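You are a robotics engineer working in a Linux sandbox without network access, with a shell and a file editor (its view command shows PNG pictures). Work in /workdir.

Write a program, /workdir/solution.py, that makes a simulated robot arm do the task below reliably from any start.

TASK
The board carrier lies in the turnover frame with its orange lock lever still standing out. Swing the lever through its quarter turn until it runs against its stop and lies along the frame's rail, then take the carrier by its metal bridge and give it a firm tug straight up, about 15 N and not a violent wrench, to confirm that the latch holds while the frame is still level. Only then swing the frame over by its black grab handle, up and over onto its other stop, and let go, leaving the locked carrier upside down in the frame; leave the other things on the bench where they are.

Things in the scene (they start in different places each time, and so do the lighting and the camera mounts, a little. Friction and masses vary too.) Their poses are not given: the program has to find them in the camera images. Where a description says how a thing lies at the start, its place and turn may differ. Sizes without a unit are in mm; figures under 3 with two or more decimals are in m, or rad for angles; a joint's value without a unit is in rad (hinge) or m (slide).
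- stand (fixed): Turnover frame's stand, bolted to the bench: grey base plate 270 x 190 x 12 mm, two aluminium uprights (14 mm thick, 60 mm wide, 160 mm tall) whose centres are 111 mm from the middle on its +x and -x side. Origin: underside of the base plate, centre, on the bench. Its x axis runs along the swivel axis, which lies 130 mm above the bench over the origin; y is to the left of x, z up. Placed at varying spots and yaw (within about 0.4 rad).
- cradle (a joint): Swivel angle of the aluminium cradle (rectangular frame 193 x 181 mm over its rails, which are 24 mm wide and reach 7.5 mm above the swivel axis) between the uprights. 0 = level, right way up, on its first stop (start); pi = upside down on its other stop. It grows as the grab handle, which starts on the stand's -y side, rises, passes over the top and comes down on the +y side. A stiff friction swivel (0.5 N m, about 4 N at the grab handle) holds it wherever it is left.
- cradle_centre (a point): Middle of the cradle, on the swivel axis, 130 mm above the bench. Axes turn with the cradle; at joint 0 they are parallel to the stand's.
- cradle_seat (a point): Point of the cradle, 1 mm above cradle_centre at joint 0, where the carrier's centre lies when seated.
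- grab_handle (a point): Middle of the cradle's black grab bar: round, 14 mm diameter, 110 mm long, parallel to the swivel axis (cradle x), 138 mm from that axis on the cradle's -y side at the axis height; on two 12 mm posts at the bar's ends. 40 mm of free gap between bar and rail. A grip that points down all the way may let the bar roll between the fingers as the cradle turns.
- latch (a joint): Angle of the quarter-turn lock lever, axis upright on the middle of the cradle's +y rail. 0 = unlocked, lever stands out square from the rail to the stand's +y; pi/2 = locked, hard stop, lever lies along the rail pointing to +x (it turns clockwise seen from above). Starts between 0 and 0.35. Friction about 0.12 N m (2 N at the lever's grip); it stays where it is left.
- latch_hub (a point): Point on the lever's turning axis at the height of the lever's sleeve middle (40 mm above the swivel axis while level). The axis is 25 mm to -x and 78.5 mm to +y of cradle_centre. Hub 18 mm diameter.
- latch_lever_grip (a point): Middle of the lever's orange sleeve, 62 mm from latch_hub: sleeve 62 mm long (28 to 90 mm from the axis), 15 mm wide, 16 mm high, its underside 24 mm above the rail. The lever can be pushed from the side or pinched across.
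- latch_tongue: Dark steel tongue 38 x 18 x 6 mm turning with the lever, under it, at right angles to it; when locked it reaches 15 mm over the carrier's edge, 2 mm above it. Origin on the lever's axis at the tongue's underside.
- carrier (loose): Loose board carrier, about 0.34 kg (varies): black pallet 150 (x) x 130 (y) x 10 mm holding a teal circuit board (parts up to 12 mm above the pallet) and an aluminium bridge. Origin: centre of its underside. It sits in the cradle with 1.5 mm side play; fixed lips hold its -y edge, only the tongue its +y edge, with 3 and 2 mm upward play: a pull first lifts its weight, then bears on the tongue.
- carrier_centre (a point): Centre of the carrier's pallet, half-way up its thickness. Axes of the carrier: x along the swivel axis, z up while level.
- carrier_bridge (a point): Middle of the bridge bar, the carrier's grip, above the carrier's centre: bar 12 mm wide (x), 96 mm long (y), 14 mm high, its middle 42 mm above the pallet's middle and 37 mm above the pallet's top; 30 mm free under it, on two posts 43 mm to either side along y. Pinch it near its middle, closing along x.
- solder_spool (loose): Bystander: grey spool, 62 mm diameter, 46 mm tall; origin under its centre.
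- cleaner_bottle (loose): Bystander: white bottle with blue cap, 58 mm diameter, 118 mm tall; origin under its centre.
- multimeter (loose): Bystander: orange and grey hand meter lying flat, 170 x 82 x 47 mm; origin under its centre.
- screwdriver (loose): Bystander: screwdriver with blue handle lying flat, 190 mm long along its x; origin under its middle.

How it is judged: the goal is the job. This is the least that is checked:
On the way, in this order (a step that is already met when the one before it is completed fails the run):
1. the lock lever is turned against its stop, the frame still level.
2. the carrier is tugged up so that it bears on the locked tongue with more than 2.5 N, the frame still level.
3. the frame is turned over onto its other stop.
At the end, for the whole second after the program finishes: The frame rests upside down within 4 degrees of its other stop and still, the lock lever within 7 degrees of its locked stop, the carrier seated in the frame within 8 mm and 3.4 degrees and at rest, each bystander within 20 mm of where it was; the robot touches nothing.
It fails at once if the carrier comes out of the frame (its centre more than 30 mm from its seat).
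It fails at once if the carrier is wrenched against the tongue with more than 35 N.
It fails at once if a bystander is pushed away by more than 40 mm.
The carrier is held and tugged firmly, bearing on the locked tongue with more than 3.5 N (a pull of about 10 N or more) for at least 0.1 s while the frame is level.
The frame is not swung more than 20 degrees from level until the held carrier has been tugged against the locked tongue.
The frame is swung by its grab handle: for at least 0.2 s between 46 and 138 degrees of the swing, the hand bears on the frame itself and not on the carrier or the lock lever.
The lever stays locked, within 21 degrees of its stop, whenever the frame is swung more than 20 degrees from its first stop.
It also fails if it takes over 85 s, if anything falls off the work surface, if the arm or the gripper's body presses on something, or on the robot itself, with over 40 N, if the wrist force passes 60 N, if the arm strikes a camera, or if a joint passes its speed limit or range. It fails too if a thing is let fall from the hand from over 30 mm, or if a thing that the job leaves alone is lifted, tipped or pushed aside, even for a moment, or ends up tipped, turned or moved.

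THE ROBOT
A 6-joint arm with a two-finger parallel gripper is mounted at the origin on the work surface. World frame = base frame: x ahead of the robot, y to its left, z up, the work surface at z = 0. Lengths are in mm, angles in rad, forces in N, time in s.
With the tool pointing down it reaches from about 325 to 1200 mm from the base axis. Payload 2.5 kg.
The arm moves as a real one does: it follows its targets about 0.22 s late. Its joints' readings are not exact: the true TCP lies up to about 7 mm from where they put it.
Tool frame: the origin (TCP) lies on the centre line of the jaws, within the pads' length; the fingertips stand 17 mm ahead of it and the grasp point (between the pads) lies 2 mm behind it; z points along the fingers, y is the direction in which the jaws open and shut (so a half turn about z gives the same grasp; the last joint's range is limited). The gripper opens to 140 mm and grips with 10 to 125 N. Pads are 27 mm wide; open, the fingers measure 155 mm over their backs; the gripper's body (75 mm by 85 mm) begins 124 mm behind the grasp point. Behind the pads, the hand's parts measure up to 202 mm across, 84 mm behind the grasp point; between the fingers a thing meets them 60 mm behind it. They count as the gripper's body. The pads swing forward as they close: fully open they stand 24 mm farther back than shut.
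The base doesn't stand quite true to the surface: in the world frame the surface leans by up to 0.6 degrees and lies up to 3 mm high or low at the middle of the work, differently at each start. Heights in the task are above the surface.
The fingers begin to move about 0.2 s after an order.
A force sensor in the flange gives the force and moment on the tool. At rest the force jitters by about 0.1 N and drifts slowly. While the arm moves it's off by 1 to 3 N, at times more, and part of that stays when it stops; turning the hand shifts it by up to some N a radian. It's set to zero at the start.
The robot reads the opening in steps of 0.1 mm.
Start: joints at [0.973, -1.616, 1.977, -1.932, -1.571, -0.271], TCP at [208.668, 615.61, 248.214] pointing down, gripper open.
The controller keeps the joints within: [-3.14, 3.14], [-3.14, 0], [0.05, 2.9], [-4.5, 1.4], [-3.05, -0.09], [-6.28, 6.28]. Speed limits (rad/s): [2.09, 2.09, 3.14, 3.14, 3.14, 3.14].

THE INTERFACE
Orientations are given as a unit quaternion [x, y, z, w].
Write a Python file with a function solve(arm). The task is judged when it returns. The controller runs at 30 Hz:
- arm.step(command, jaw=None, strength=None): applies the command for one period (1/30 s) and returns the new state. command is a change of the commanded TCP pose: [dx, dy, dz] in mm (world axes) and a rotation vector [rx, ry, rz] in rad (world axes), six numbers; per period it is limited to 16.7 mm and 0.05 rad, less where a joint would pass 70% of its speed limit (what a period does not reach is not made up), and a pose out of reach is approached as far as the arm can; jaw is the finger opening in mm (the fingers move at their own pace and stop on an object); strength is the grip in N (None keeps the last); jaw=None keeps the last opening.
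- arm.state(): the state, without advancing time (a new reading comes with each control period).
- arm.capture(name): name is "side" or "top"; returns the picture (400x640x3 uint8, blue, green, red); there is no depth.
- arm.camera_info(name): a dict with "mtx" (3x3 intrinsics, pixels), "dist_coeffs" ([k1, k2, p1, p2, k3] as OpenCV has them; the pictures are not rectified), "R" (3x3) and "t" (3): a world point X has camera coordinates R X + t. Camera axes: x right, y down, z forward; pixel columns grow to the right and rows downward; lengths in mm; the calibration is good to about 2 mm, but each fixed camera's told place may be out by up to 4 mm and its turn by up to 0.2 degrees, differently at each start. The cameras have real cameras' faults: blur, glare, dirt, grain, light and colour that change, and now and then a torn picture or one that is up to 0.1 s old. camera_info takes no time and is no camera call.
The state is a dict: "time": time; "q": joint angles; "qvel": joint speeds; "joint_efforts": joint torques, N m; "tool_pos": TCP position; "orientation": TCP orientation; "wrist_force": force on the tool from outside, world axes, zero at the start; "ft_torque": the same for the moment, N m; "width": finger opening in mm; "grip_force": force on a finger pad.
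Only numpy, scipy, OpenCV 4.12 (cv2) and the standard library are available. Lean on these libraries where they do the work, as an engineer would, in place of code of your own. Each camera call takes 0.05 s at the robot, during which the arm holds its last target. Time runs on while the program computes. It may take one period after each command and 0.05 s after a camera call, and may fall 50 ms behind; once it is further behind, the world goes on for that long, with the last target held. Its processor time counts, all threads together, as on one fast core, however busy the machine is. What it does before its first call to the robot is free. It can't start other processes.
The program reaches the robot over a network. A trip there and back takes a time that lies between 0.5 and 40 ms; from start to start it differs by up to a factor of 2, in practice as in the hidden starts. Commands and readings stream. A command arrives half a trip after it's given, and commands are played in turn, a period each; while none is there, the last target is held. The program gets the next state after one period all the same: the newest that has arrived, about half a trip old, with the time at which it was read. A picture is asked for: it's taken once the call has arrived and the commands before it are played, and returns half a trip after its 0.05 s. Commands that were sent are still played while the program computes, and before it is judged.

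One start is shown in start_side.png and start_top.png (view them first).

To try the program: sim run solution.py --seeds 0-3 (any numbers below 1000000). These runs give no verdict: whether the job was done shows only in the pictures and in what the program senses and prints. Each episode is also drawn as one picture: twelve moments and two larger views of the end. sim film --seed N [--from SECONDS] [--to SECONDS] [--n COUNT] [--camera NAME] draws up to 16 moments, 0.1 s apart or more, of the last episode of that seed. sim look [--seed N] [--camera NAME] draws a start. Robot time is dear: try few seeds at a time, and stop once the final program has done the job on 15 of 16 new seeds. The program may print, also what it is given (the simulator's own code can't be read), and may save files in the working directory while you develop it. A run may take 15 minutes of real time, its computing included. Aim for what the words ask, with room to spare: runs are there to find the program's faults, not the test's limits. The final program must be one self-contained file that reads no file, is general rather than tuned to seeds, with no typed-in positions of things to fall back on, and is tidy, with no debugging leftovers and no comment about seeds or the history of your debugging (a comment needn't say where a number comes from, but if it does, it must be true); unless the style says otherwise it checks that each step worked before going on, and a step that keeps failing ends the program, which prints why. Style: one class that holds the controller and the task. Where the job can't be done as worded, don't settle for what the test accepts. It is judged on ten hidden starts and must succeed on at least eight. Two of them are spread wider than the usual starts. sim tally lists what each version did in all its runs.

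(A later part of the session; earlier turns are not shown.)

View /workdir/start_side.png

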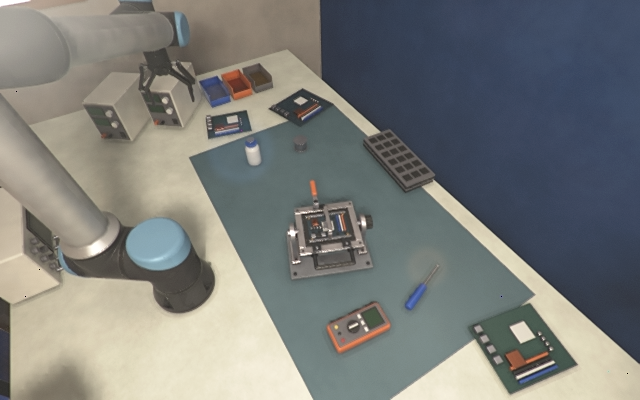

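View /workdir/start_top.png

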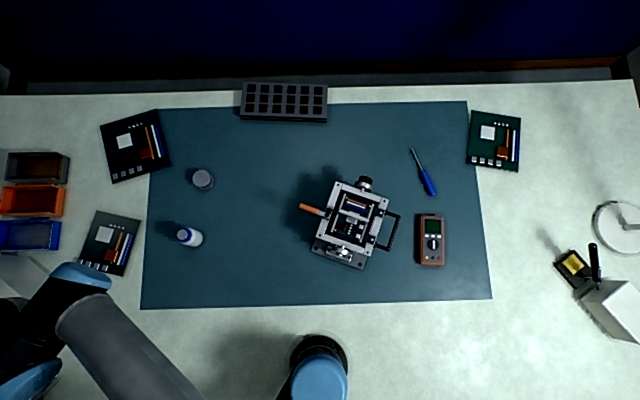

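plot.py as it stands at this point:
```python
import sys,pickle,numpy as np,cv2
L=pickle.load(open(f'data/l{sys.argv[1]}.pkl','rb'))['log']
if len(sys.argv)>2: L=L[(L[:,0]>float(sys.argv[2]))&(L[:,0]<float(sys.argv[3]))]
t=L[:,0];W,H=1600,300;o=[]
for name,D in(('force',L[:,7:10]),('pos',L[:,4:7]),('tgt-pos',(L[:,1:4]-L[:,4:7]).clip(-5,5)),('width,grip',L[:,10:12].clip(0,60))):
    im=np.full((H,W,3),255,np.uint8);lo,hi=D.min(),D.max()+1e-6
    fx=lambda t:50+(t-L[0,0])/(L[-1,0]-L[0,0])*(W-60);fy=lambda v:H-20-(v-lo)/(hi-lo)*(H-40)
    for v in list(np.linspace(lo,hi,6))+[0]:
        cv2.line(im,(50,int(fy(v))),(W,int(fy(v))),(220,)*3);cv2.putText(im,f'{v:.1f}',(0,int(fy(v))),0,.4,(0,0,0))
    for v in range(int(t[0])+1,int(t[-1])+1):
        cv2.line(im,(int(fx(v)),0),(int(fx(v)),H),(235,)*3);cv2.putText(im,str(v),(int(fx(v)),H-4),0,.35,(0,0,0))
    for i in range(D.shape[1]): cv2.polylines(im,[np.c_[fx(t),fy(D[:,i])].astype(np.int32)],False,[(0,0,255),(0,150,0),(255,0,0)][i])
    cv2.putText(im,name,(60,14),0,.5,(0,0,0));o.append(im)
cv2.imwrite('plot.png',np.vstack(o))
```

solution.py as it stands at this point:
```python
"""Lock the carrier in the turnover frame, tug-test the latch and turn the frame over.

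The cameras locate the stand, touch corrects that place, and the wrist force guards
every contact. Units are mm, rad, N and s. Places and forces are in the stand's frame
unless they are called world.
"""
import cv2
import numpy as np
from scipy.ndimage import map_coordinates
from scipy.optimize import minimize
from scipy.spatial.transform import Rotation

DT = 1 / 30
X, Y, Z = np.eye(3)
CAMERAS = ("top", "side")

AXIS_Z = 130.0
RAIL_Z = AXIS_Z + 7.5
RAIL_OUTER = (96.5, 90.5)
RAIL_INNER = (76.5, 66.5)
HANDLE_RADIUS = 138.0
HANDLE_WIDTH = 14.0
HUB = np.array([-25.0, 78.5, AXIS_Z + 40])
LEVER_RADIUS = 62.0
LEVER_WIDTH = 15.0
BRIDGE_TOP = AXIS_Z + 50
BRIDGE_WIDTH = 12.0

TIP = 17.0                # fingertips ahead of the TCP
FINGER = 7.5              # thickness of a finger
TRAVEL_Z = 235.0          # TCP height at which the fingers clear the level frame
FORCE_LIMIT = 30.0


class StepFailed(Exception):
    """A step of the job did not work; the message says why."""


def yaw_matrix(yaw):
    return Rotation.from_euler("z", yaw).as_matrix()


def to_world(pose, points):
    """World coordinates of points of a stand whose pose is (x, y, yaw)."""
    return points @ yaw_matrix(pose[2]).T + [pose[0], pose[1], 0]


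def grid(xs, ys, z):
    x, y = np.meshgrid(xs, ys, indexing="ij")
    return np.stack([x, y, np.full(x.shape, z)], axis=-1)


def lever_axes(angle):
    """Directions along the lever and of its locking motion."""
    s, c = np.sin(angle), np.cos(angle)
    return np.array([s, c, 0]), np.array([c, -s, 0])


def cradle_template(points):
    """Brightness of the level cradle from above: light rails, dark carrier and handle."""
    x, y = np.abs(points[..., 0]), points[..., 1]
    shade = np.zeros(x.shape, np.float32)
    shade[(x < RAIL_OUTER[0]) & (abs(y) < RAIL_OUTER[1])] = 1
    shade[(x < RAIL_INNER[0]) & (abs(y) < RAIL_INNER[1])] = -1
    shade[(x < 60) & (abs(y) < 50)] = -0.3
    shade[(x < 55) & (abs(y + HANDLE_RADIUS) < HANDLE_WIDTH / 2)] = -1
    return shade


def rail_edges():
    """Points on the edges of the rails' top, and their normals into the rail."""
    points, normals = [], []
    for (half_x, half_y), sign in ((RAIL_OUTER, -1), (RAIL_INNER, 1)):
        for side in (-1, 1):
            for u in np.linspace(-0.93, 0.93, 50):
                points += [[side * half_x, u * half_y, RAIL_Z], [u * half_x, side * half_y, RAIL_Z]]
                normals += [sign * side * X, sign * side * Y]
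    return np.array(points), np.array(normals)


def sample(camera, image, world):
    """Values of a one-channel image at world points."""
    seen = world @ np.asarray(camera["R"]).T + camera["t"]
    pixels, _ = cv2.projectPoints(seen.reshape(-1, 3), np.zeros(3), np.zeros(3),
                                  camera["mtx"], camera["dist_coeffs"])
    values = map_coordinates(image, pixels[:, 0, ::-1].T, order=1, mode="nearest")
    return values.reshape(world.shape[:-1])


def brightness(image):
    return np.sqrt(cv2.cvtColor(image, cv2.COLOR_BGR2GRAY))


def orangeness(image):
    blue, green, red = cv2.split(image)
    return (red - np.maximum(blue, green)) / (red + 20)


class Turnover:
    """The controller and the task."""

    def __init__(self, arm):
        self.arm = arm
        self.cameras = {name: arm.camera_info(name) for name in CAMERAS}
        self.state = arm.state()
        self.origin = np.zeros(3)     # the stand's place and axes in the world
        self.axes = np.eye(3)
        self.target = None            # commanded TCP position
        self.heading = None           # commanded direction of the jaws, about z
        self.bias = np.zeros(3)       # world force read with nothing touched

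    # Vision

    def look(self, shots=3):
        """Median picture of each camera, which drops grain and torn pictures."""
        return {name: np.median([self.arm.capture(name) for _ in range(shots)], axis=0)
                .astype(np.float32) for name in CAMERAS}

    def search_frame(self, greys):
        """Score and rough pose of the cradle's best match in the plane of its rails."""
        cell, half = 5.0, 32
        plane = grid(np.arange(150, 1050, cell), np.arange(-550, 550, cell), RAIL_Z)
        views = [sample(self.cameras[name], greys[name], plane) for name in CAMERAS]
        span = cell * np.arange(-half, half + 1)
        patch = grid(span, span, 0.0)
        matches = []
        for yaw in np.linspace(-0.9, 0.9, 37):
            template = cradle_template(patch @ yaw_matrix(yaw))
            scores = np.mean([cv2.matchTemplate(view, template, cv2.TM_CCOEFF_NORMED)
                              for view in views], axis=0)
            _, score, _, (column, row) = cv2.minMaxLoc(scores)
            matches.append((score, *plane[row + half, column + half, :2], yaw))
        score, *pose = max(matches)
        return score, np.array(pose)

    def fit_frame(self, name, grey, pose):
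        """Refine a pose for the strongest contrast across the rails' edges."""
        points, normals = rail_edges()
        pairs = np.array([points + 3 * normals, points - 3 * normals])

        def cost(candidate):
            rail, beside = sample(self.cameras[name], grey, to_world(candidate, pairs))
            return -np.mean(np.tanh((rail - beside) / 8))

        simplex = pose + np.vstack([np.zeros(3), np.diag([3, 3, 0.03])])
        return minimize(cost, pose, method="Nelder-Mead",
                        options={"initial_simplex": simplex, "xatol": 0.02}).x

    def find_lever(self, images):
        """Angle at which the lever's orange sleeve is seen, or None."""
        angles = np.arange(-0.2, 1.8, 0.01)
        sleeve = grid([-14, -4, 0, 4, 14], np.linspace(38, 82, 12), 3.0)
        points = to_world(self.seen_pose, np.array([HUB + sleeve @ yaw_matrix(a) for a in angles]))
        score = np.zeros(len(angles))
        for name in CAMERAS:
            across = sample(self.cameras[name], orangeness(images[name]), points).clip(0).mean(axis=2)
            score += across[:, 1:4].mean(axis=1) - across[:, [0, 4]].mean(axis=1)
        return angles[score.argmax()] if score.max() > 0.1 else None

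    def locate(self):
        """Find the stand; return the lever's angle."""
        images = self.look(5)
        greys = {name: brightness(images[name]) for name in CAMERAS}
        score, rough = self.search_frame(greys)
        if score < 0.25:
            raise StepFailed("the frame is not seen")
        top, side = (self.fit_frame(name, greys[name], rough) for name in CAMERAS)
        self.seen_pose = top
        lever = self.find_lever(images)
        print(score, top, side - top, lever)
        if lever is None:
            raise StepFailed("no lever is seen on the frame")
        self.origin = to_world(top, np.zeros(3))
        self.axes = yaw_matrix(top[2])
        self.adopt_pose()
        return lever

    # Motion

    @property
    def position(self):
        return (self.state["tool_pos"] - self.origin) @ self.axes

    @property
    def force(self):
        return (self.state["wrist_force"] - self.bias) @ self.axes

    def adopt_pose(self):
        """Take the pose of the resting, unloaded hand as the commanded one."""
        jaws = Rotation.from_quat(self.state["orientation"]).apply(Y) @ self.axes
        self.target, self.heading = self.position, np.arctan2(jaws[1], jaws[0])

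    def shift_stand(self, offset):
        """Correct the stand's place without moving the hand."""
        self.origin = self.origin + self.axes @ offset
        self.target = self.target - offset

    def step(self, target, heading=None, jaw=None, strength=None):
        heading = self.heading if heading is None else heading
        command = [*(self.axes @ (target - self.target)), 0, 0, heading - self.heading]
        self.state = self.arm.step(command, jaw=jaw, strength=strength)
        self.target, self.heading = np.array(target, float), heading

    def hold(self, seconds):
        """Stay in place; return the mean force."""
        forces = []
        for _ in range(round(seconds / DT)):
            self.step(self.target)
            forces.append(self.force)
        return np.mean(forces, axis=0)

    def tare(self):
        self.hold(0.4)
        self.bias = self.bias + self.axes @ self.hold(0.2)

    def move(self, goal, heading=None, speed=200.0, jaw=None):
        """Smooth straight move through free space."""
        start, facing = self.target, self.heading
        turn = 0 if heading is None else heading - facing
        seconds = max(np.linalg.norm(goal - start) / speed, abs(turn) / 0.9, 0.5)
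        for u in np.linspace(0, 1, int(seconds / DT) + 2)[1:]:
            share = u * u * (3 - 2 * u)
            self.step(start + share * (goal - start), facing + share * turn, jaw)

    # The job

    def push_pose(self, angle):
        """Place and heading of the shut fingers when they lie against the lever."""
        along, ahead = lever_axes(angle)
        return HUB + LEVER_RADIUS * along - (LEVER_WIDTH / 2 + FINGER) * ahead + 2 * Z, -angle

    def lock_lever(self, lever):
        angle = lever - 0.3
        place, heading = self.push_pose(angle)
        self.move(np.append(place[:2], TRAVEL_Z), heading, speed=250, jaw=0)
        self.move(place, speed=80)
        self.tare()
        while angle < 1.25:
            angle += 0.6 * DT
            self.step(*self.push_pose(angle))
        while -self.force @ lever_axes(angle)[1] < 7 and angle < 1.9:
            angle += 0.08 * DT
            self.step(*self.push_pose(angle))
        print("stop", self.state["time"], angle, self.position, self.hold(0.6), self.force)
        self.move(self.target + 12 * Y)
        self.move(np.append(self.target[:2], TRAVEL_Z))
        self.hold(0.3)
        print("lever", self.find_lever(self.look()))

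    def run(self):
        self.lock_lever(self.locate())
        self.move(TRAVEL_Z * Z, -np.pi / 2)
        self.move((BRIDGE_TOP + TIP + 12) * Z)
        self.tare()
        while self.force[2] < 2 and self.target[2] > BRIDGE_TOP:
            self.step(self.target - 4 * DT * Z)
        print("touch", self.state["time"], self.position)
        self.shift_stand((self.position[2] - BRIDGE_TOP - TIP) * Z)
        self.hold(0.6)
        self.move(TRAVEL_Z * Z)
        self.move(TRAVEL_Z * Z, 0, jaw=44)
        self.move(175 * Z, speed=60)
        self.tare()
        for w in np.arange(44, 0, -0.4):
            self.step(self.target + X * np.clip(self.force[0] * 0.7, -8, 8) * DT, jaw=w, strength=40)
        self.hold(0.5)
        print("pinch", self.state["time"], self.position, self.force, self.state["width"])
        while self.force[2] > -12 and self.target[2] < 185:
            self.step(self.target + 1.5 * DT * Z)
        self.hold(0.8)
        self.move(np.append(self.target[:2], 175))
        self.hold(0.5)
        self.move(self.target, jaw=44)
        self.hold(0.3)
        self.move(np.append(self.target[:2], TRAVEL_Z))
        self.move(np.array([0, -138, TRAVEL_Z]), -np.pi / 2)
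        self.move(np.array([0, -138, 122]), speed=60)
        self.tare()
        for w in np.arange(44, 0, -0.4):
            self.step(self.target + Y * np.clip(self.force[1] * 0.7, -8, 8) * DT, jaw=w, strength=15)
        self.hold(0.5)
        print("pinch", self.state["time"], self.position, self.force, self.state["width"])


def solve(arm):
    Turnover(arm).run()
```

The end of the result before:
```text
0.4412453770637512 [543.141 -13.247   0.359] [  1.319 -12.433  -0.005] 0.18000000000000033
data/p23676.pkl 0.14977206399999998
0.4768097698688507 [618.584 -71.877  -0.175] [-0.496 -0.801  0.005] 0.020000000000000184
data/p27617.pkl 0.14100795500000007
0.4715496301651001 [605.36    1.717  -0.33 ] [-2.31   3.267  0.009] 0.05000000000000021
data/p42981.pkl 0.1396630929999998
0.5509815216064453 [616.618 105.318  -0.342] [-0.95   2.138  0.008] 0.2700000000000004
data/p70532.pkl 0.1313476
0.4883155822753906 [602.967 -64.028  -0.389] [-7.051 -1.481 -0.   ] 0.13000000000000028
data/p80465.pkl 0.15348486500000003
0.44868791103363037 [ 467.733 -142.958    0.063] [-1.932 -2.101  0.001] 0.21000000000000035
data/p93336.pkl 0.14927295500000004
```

```bash
cd /workdir; cat solution.py wrap.txt > dev.py; sim run dev.py --seeds 0-1; python3 plot.py 80465; ls pics
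```

View /workdir/plot.png

```text
seed 0: ran (42.23 s, 0.1 s of it while the program computed)
  peaks (forces smoothed over 0.04 s; joint_speed as a share of its limit): {'wrist_N': 22.47, 'joint_speed': 0.41}
  printed:
    0.4883155822753906 [602.967 -64.028  -0.389] [-7.051 -1.481 -0.   ] 0.13000000000000028
    stop 10.9583 1.5593333333333261 [ 36.091  96.07  171.807] [ 4.137 11.588 -0.965] [ 3.988 12.536 -1.031]
    lever 1.6700000000000017
    touch 17.8333 [  0.034   0.017 198.335]
    pinch 26.5333 [ -4.566   0.012 175.252] [-0.68  -0.362  3.812] 10.137
    pinch 40.9333 [   0.018 -134.634  122.123] [-2.102  1.094  3.85 ] 13.298
    log 80465
seed 1: ran (43.09 s, 0.09 s of it while the program computed)
  peaks (forces smoothed over 0.04 s; joint_speed as a share of its limit): {'wrist_N': 18.12, 'joint_speed': 0.42}
  printed:
    0.4412453770637512 [543.141 -13.247   0.359] [  1.319 -12.433  -0.005] 0.18000000000000033
    stop 11.3833 1.6413333333333242 [ 37.79   90.734 171.925] [-5.65  14.087  4.66 ] [-5.762 15.463  5.09 ]
    lever 1.7700000000000018
    touch 18.925 [ -0.01    0.001 195.585]
    pinch 27.625 [  1.11   -0.199 175.241] [ 1.002 -1.441  1.33 ] 10.137
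    pinch 41.7917 [   0.014 -140.863  122.172] [-1.92   0.837  3.697] 13.298
    log 23676
seed 0 drawn, picture: /workdir/pics/film_8_0.png
seed 1 drawn, picture: /workdir/pics/film_8_1.png
2 run
film_8_0.png
film_8_1.png
look_1.png
```

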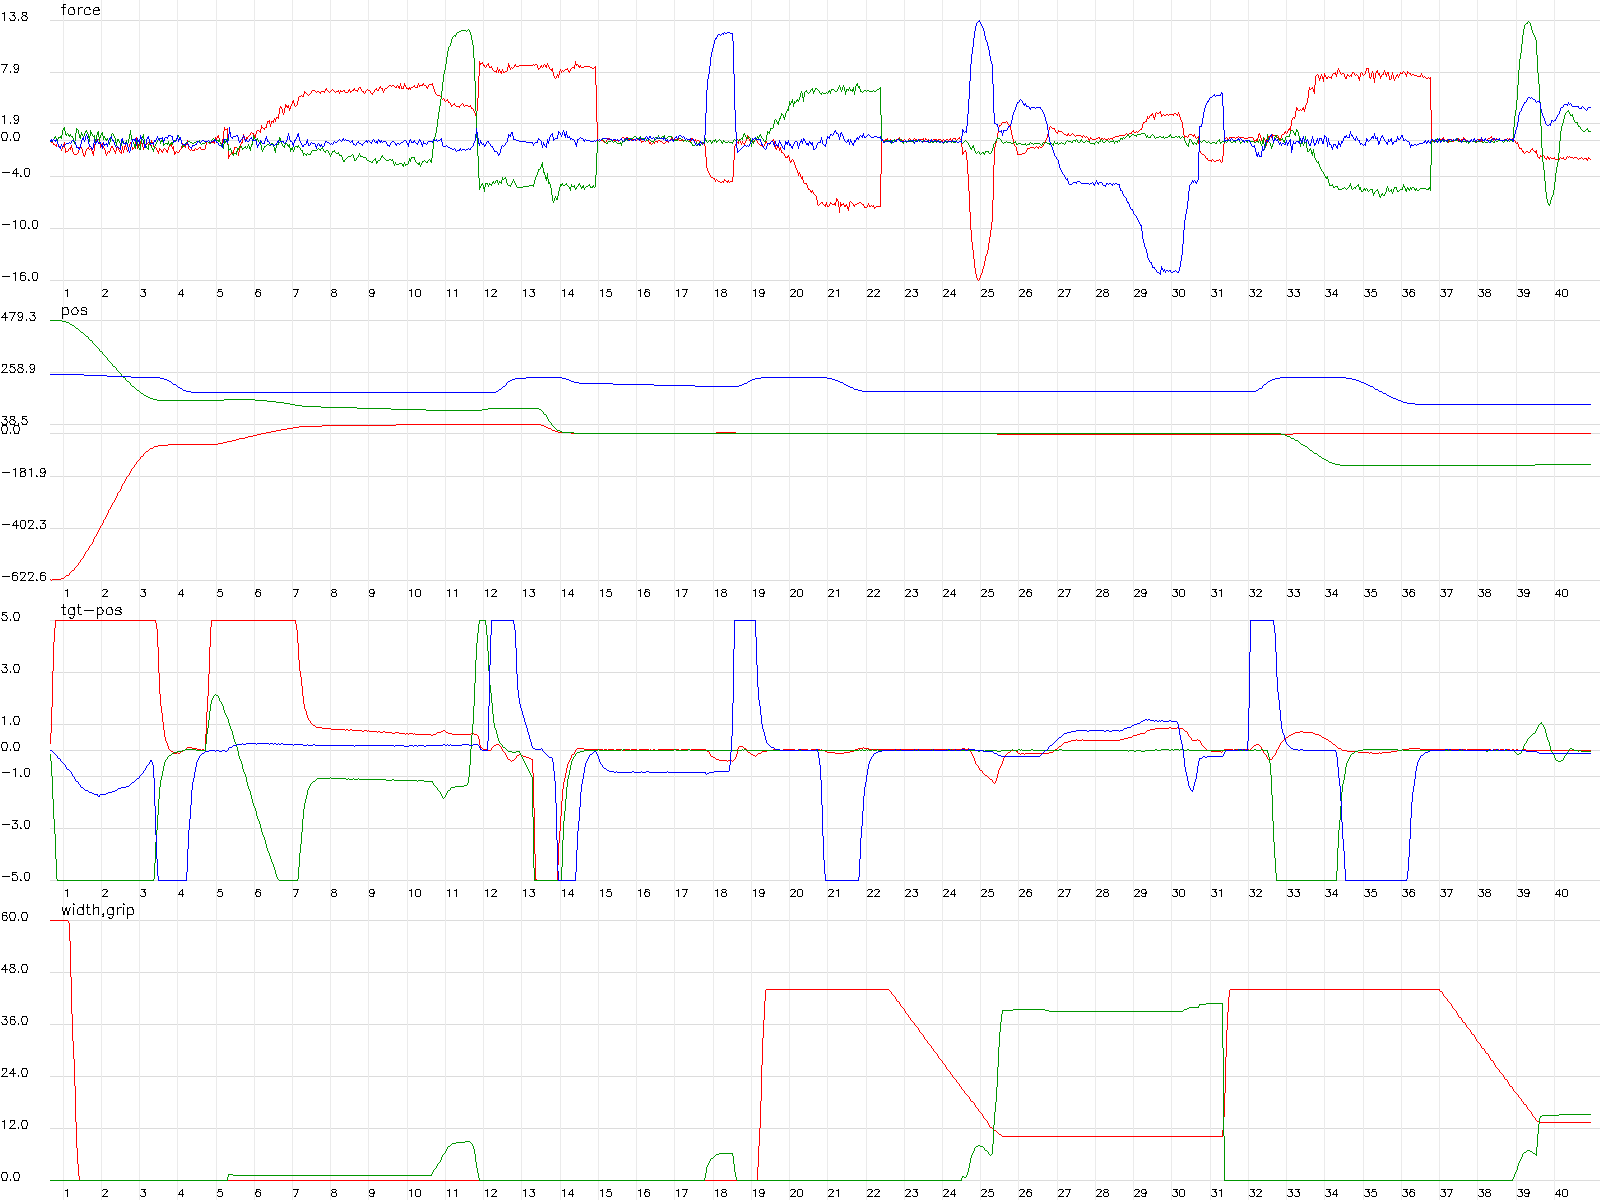

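View /workdir/pics/film_8_1.png

```bash
cd /workdir; cat > ims.py <<'E'
import sys,pickle,numpy as np,cv2
rows=[]
for k in sys.argv[1:]:
    d=pickle.load(open(f'data/l{k}.pkl','rb'))
    rows.append(np.hstack([cv2.resize(i[n][110:290,230:430],None,fx=2.4,fy=2.4,interpolation=cv2.INTER_CUBIC) for i in (d['ims'][-2],d['ims'][-1]) for n in i]))
cv2.imwrite('ims.png',np.vstack(rows))
E
python3 ims.py 80465 23676
```

View /workdir/ims.png

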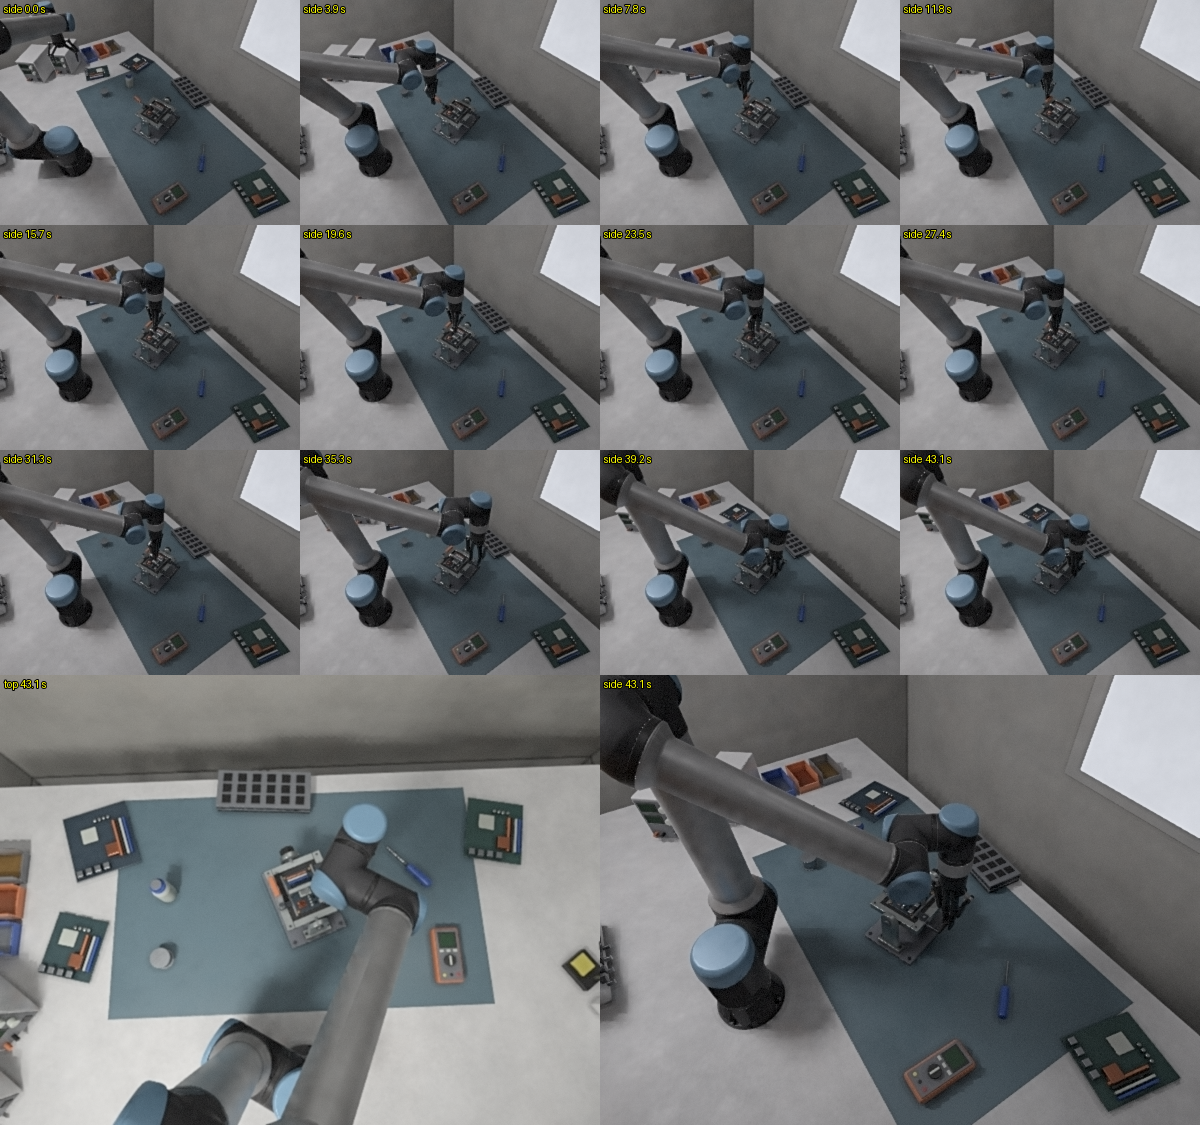

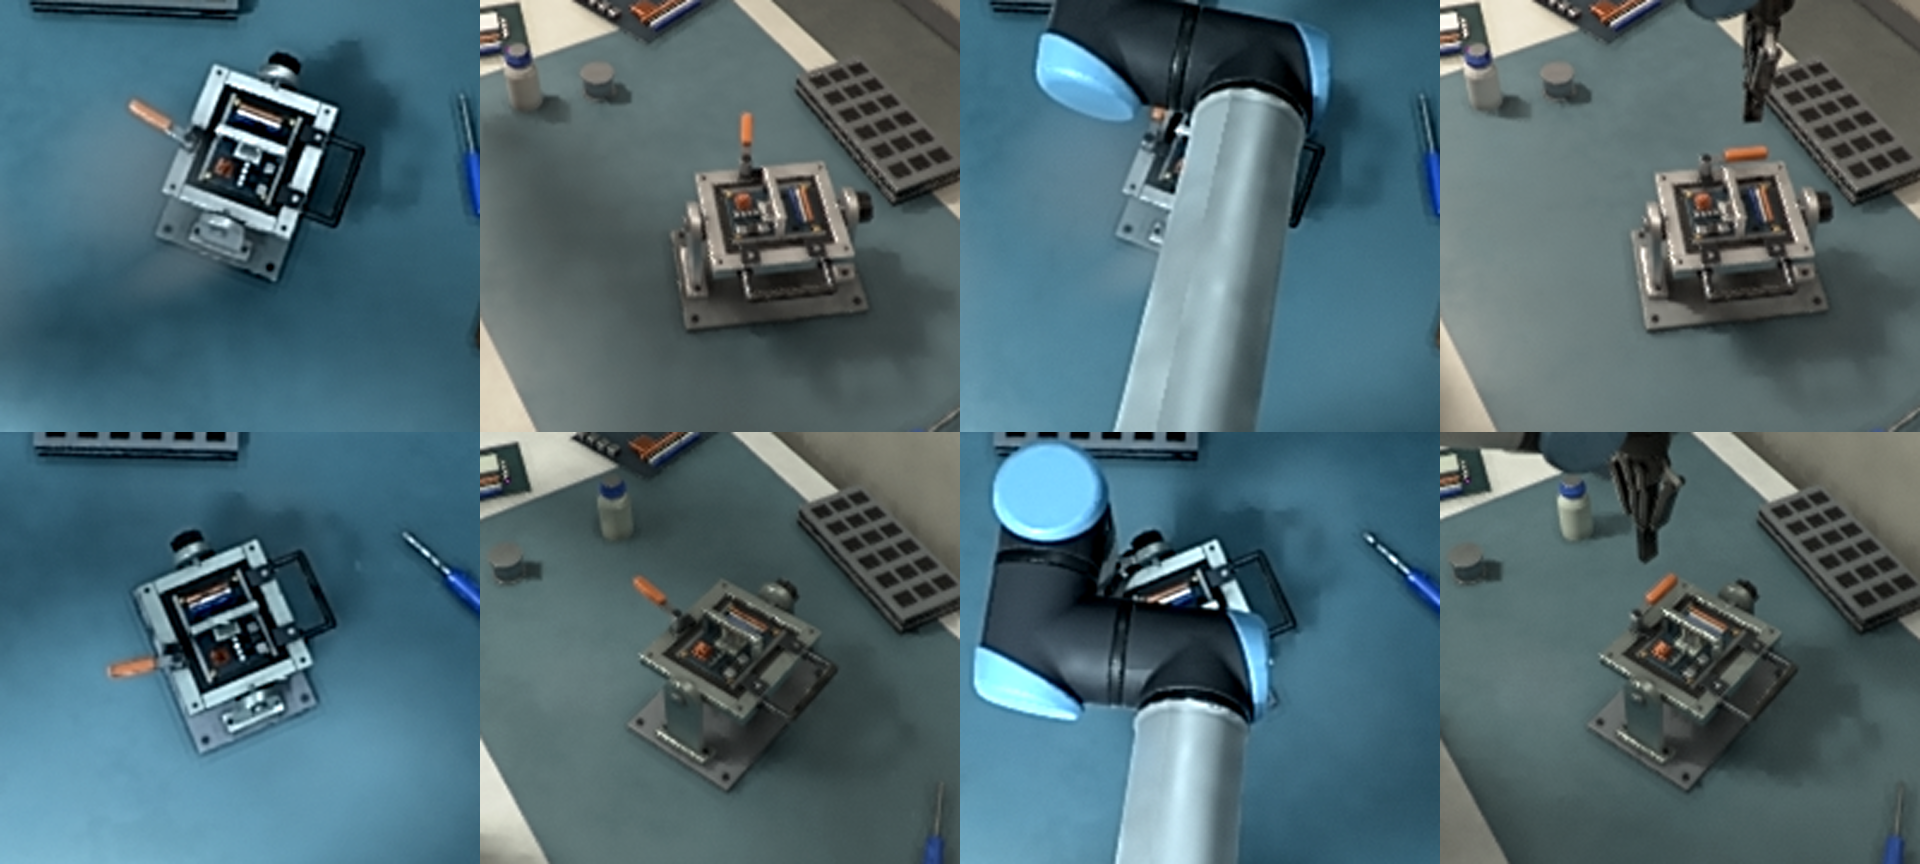

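```bash
cd /workdir; python3 - <<'E'
s=open('solution.py').read()
s=s.replace('''FORCE_LIMIT = 30.0
''','''OPENING = 46.0            # jaw opening for straddling a bar
FORCE_LIMIT = 30.0
TUG = 15.0
COMPLIANCE = 0.3          # speed at which the hand gives way, mm/s per N
ATTEMPTS = 2
''')
s=s.replace('''def cradle_template''','''def handle_axes(angle):
    """Directions from the swivel axis to the handle and of the handle's motion."""
    s, c = np.sin(angle), np.cos(angle)
    return np.array([0, -c, s]), np.array([0, s, c])


def handle_place(angle):
    """Place of the TCP with the handle deep enough between the pads to roll."""
    return (AXIS_Z - 10) * Z + HANDLE_RADIUS * handle_axes(angle)[0]


def lever_place(angle):
    """Place of the TCP when the shut fingers lie against the side of the lever."""
    along, ahead = lever_axes(angle)
    return HUB + LEVER_RADIUS * along - (LEVER_WIDTH / 2 + FINGER) * ahead


def cradle_template''')
s=s.replace('''with nothing touched
''','''with nothing touched
        self.seen = {}                # the stand's pose as each camera sees it
        self.lever = None             # last known angle of the lever
        self.swivel = 0.0             # last known angle of the cradle
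''')
a=s.index('    def find_lever');b=s.index('    # Motion')
s=s[:a]+'''    def find_lever(self, images):
        """Angle at which the lever's orange sleeve is seen."""
        angles = np.arange(-0.2, 1.8, 0.01)
        sleeve = grid([-16, -4, 0, 4, 16], np.linspace(38, 82, 12), 0.0)
        points = np.array([HUB + sleeve @ yaw_matrix(angle) for angle in angles])
        score = np.zeros(len(angles))
        for name in CAMERAS:
            orange = sample(self.cameras[name], orangeness(images[name]),
                            to_world(self.seen[name], points)).clip(0).mean(axis=2)
            score += orange[:, 1:4].mean(axis=1) - orange[:, [0, 4]].mean(axis=1)
        if score.max() < 0.06:
            raise StepFailed("no lever is seen on the frame")
        return angles[score.argmax()]

'''+s[b:]
a=s.index('    def adopt_pose');b=s.index('    def shift_stand')
s=s[:a]+s[b:]
a=s.index('    def move(')
s=s[:a]+'''    def check_force(self):
        if np.linalg.norm(self.force) > FORCE_LIMIT:
            raise StepFailed(f"the hand meets a force of {np.linalg.norm(self.force):.0f} N")

    def follow(self, path, seconds, heading=None, jaw=None, guarded=True):
        """Run smoothly from path(0) to path(1) while turning to the heading."""
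        facing = self.heading
        turn = 0 if heading is None else heading - facing
        seconds = max(seconds, abs(turn) / 0.9, 0.4)
        for u in np.linspace(0, 1, int(seconds / DT) + 2)[1:]:
            share = u * u * (3 - 2 * u)
            self.step(path(share), facing + share * turn, jaw)
            if guarded:
                self.check_force()

    def move(self, goal, speed=150.0, **options):
        start = self.target
        self.follow(lambda share: start + share * (goal - start),
                    np.linalg.norm(goal - start) / speed, **options)

    def approach(self, goal, heading, jaw):
        """Come down on a place from above and zero the force there."""
        above = np.append(goal[:2], max(TRAVEL_Z, goal[2] + 30))
        self.move(above, speed=220, heading=heading, jaw=jaw)
        self.move(goal, speed=60)
        self.tare()

    def withdraw(self):
        """Let go of whatever is held and rise clear of the frame."""
        if self.state["width"] > 3:
            self.step(self.target, jaw=OPENING)
            self.hold(0.5)
        height = max(TRAVEL_Z, handle_place(self.swivel)[2] + 60)
        self.move(np.append(self.target[:2], height), speed=100, guarded=False)

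    def drift(self, velocity, **grip):
        self.step(self.target + velocity * DT, **grip)
        self.check_force()

    def touch(self, direction, force, reach, speed):
        """Creep until a force resists, back off, and return the place of the contact."""
        for _ in range(round(reach / speed / DT)):
            self.drift(speed * direction)
            if -self.force @ direction > force:
                contact = self.position
                self.move(self.target - 6 * direction, guarded=False)
                return contact
        raise StepFailed("no contact is felt where one was expected")

    def relax(self, seconds):
        """Give way to the force on the hand."""
        for _ in range(round(seconds / DT)):
            self.drift(0.5 * COMPLIANCE * self.force)

    def pinch(self, across, width, strength):
        """Close on a bar, centring the hand on it by feel."""
        jaw = OPENING
        for _ in range(round(8 / DT)):
            side_force = self.force @ across
            around_bar = self.state["width"] < width + 1
            if abs(side_force) < 2 or around_bar:
                jaw = max(jaw - 12 * DT, 0)
            gain = 0.5 * COMPLIANCE if around_bar else 2 * COMPLIANCE
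            self.drift(gain * side_force * across, jaw=jaw, strength=strength)
            if jaw == 0:
                break
        if abs(self.state["width"] - width) > 4 or self.state["grip_force"] < strength / 2:
            raise StepFailed("the bar is not between the fingers")

    # The job

    def locate_frame(self):
        images = self.look(5)
        greys = {name: brightness(images[name]) for name in CAMERAS}
        score, rough = self.search_frame(greys)
        if score < 0.25:
            raise StepFailed("the frame is not seen")
        self.seen = {name: self.fit_frame(name, greys[name], rough) for name in CAMERAS}
        self.lever = self.find_lever(images)
        bound = np.array([10, 10, 0.015])
        pose = self.seen["top"] + 0.3 * np.clip(self.seen["side"] - self.seen["top"], -bound, bound)
        self.origin, self.axes = to_world(pose, np.zeros(3)), yaw_matrix(pose[2])
        jaws = Rotation.from_quat(self.state["orientation"]).apply(Y) @ self.axes
        self.target, self.heading = self.position, np.arctan2(jaws[1], jaws[0])
        return f"stand at ({pose[0]:.0f}, {pose[1]:.0f}), yaw {pose[2]:.2f}, lever at {self.lever:.2f}"

    def lock_lever(self):
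        """Sweep the lever round with the shut fingers, then feel for its stop."""
        near_stop = 1.25
        first = min(self.lever - 0.35, near_stop)
        self.approach(lever_place(first), -first, jaw=0)
        self.follow(lambda share: lever_place(first + share * (near_stop - first)),
                    (near_stop - first) / 0.55, heading=-np.pi / 2)
        self.move(self.target + 1.5 * Y)
        self.tare()
        stop = self.touch(-Y, force=7, reach=35, speed=5)
        self.withdraw()
        self.hold(0.3)
        self.lever = self.find_lever(self.look())
        miss = (stop - lever_place(np.pi / 2)) @ Y
        if abs(miss) > 14 or self.lever < np.pi / 2 - 0.17:
            raise StepFailed("the lever stops short of the rail")
        self.shift_stand(miss * Y)
        return f"stop felt {miss:+.1f} mm from where expected, lever seen at {self.lever:.2f}"

    def feel_height(self):
        """Touch the top of the bridge, which lies over the swivel axis."""
        top = (BRIDGE_TOP + TIP) * Z
        self.approach(top + 12 * Z, -np.pi / 2, jaw=0)
        miss = (self.touch(-Z, force=2, reach=25, speed=4) - top) @ Z
        self.shift_stand(miss * Z)
        self.withdraw()
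        return f"bridge felt {miss:+.1f} mm from where expected"

    def tug_carrier(self):
        """Pull the carrier up against the latch, then set it back on its seat."""
        self.approach((BRIDGE_TOP - 5) * Z, 0, OPENING)
        self.pinch(X, BRIDGE_WIDTH, strength=45)
        self.shift_stand(self.position * X)
        seated, pulls = self.target, []
        for _ in range(round(8 / DT)):
            self.drift(0.6 * COMPLIANCE * (self.force + TUG * Z))
            if -self.force @ Z > TUG - 1.5:
                pulls.append(-self.force @ Z)
            rise = (self.position - seated) @ Z
            held = len(pulls) * DT > 0.6
            if held or rise > 9:
                break
        self.move(seated, speed=5)
        self.hold(0.3)
        if not held:
            raise StepFailed(f"the latch or the grip does not hold, the hand rose {rise:.0f} mm")
        self.withdraw()
        return f"latch holds {np.mean(pulls):.1f} N after a rise of {rise:.1f} mm"

    def swing_frame(self):
        """Lead the handle round the axis, giving way across its path, until the stop is felt."""
        angle, rate, drags = self.swivel, 0.0, []
        self.approach(handle_place(angle), -np.pi / 2, OPENING)
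        self.pinch(Y, HANDLE_WIDTH, strength=18)
        offset = self.target - handle_place(angle)
        near_stop = np.pi - 0.08
        while True:
            rate = min(rate + 0.25 * DT, 0.27, 0.025 + 1.2 * max(near_stop - angle, 0))
            angle += rate * DT
            outward, ahead = handle_axes(self.swivel)
            drag = -self.force @ ahead
            offset = offset + COMPLIANCE * DT * (self.force + drag * ahead)
            self.step(handle_place(angle) + offset)
            self.check_force()
            if abs(self.state["width"] - HANDLE_WIDTH) > 5:
                raise StepFailed("the handle slipped from the fingers")
            self.swivel += (self.position - offset - handle_place(self.swivel)) @ ahead / HANDLE_RADIUS
            if angle < near_stop or not drags:
                drags.append(drag)
            elif drag > np.median(drags[-30:]) + 6:
                break
            if angle > np.pi + 0.14:
                raise StepFailed("the frame's other stop is not felt")
        miss = (self.position - handle_place(np.pi)) @ Z
        self.relax(0.6)
        self.withdraw()
        return f"stop felt {miss:+.1f} mm from where expected"

    def check_result(self):
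        """Move out of view and see that the handle now lies on the far side."""
        self.move(self.target + np.array([0, 260, 30]) @ self.axes)
        self.hold(0.3)
        grey = brightness(self.look()["top"])
        return "x"

    def attempt(self, step):
        for _ in range(ATTEMPTS):
            try:
                print(f"{step.__name__}: {step()}")
                return True
            except StepFailed as reason:
                print(f"{step.__name__} failed: {reason}")
                if self.target is not None:
                    self.withdraw()
        return False

    def run(self):
        for step in (self.locate_frame, self.lock_lever, self.feel_height,
                     self.tug_carrier, self.swing_frame, self.check_result):
            if not self.attempt(step):
                print(f"Stopped: {step.__name__} keeps failing.")
                return
        print("Done: the locked carrier lies upside down in the frame.")


def solve(arm):
    Turnover(arm).run()
'''
open('solution.py','w').write(s)
E
cat solution.py wrap.txt > dev.py; sim run dev.py --seeds 2-3; python3 plot.py 42981; python3 ims.py 42981 93336
```

View /workdir/plot.png

View /workdir/ims.png

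```text
seed 2: stopped at 66.97 s: the program stopped with an error, or used up its computing time (66.97 s, 0.1 s of it while the program computed)
  peaks (forces smoothed over 0.04 s; joint_speed as a share of its limit): {'wrist_N': 22.35, 'joint_speed': 0.41}
  printed:
    Traceback (most recent call last):
      File "/workdir/dev.py", line 430, in solve
        pickle.dump(dict(log=np.array(d.log),ims=d.ims,cams=d.cameras,pose=d.seen_pose),open(f'data/l{k}.pkl','wb'))
                                                                           ^^^^^^^^^^^
    AttributeError: 'Dev' object has no attribute 'seen_pose'
    locate_frame: stand at (605, 3), yaw -0.33, lever at 0.10
    lock_lever: stop felt +1.5 mm from where expected, lever seen at 1.57
    feel_height: bridge felt -1.3 mm from where expected
    tug_carrier: latch holds 14.0 N after a rise of 3.0 mm
    swing_frame: stop felt +0.6 mm from where expected
    check_result: x
    Done: the locked carrier lies upside down in the frame.
    log 42981
seed 3: stopped at 65.72 s: the program stopped with an error, or used up its computing time (65.72 s, 0.1 s of it while the program computed)
  peaks (forces smoothed over 0.04 s; joint_speed as a share of its limit): {'wrist_N': 26.32, 'joint_speed': 0.41}
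  printed:
    Traceback (most recent call last):
      File "/workdir/dev.py", line 430, in solve
        pickle.dump(dict(log=np.array(d.log),ims=d.ims,cams=d.cameras,pose=d.seen_pose),open(f'data/l{k}.pkl','wb'))
                                                                           ^^^^^^^^^^^
    AttributeError: 'Dev' object has no attribute 'seen_pose'
    locate_frame: stand at (467, -144), yaw 0.06, lever at 0.23
    lock_lever: stop felt +6.9 mm from where expected, lever seen at 1.57
    feel_height: bridge felt -4.2 mm from where expected
    tug_carrier: latch holds 13.9 N after a rise of 3.0 mm
    swing_frame: stop felt -0.1 mm from where expected
    check_result: x
    Done: the locked carrier lies upside down in the frame.
    log 93336
seed 2 drawn, picture: /workdir/pics/film_10_2.png
seed 3 drawn, picture: /workdir/pics/film_10_3.png
2 run
Traceback (most recent call last):
  File "/workdir/plot.py", line 2, in <module>
    L=pickle.load(open(f'data/l{sys.argv[1]}.pkl','rb'))['log']
                  ~~~~^^^^^^^^^^^^^^^^^^^^^^^^^^^^^^^^^
FileNotFoundError: [Errno 2] No such file or directory: 'data/l42981.pkl'
Traceback (most recent call last):
  File "/workdir/ims.py", line 4, in <module>
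    d=pickle.load(open(f'data/l{k}.pkl','rb'))
                  ~~~~^^^^^^^^^^^^^^^^^^^^^^^
FileNotFoundError: [Errno 2] No such file or directory: 'data/l42981.pkl'
```

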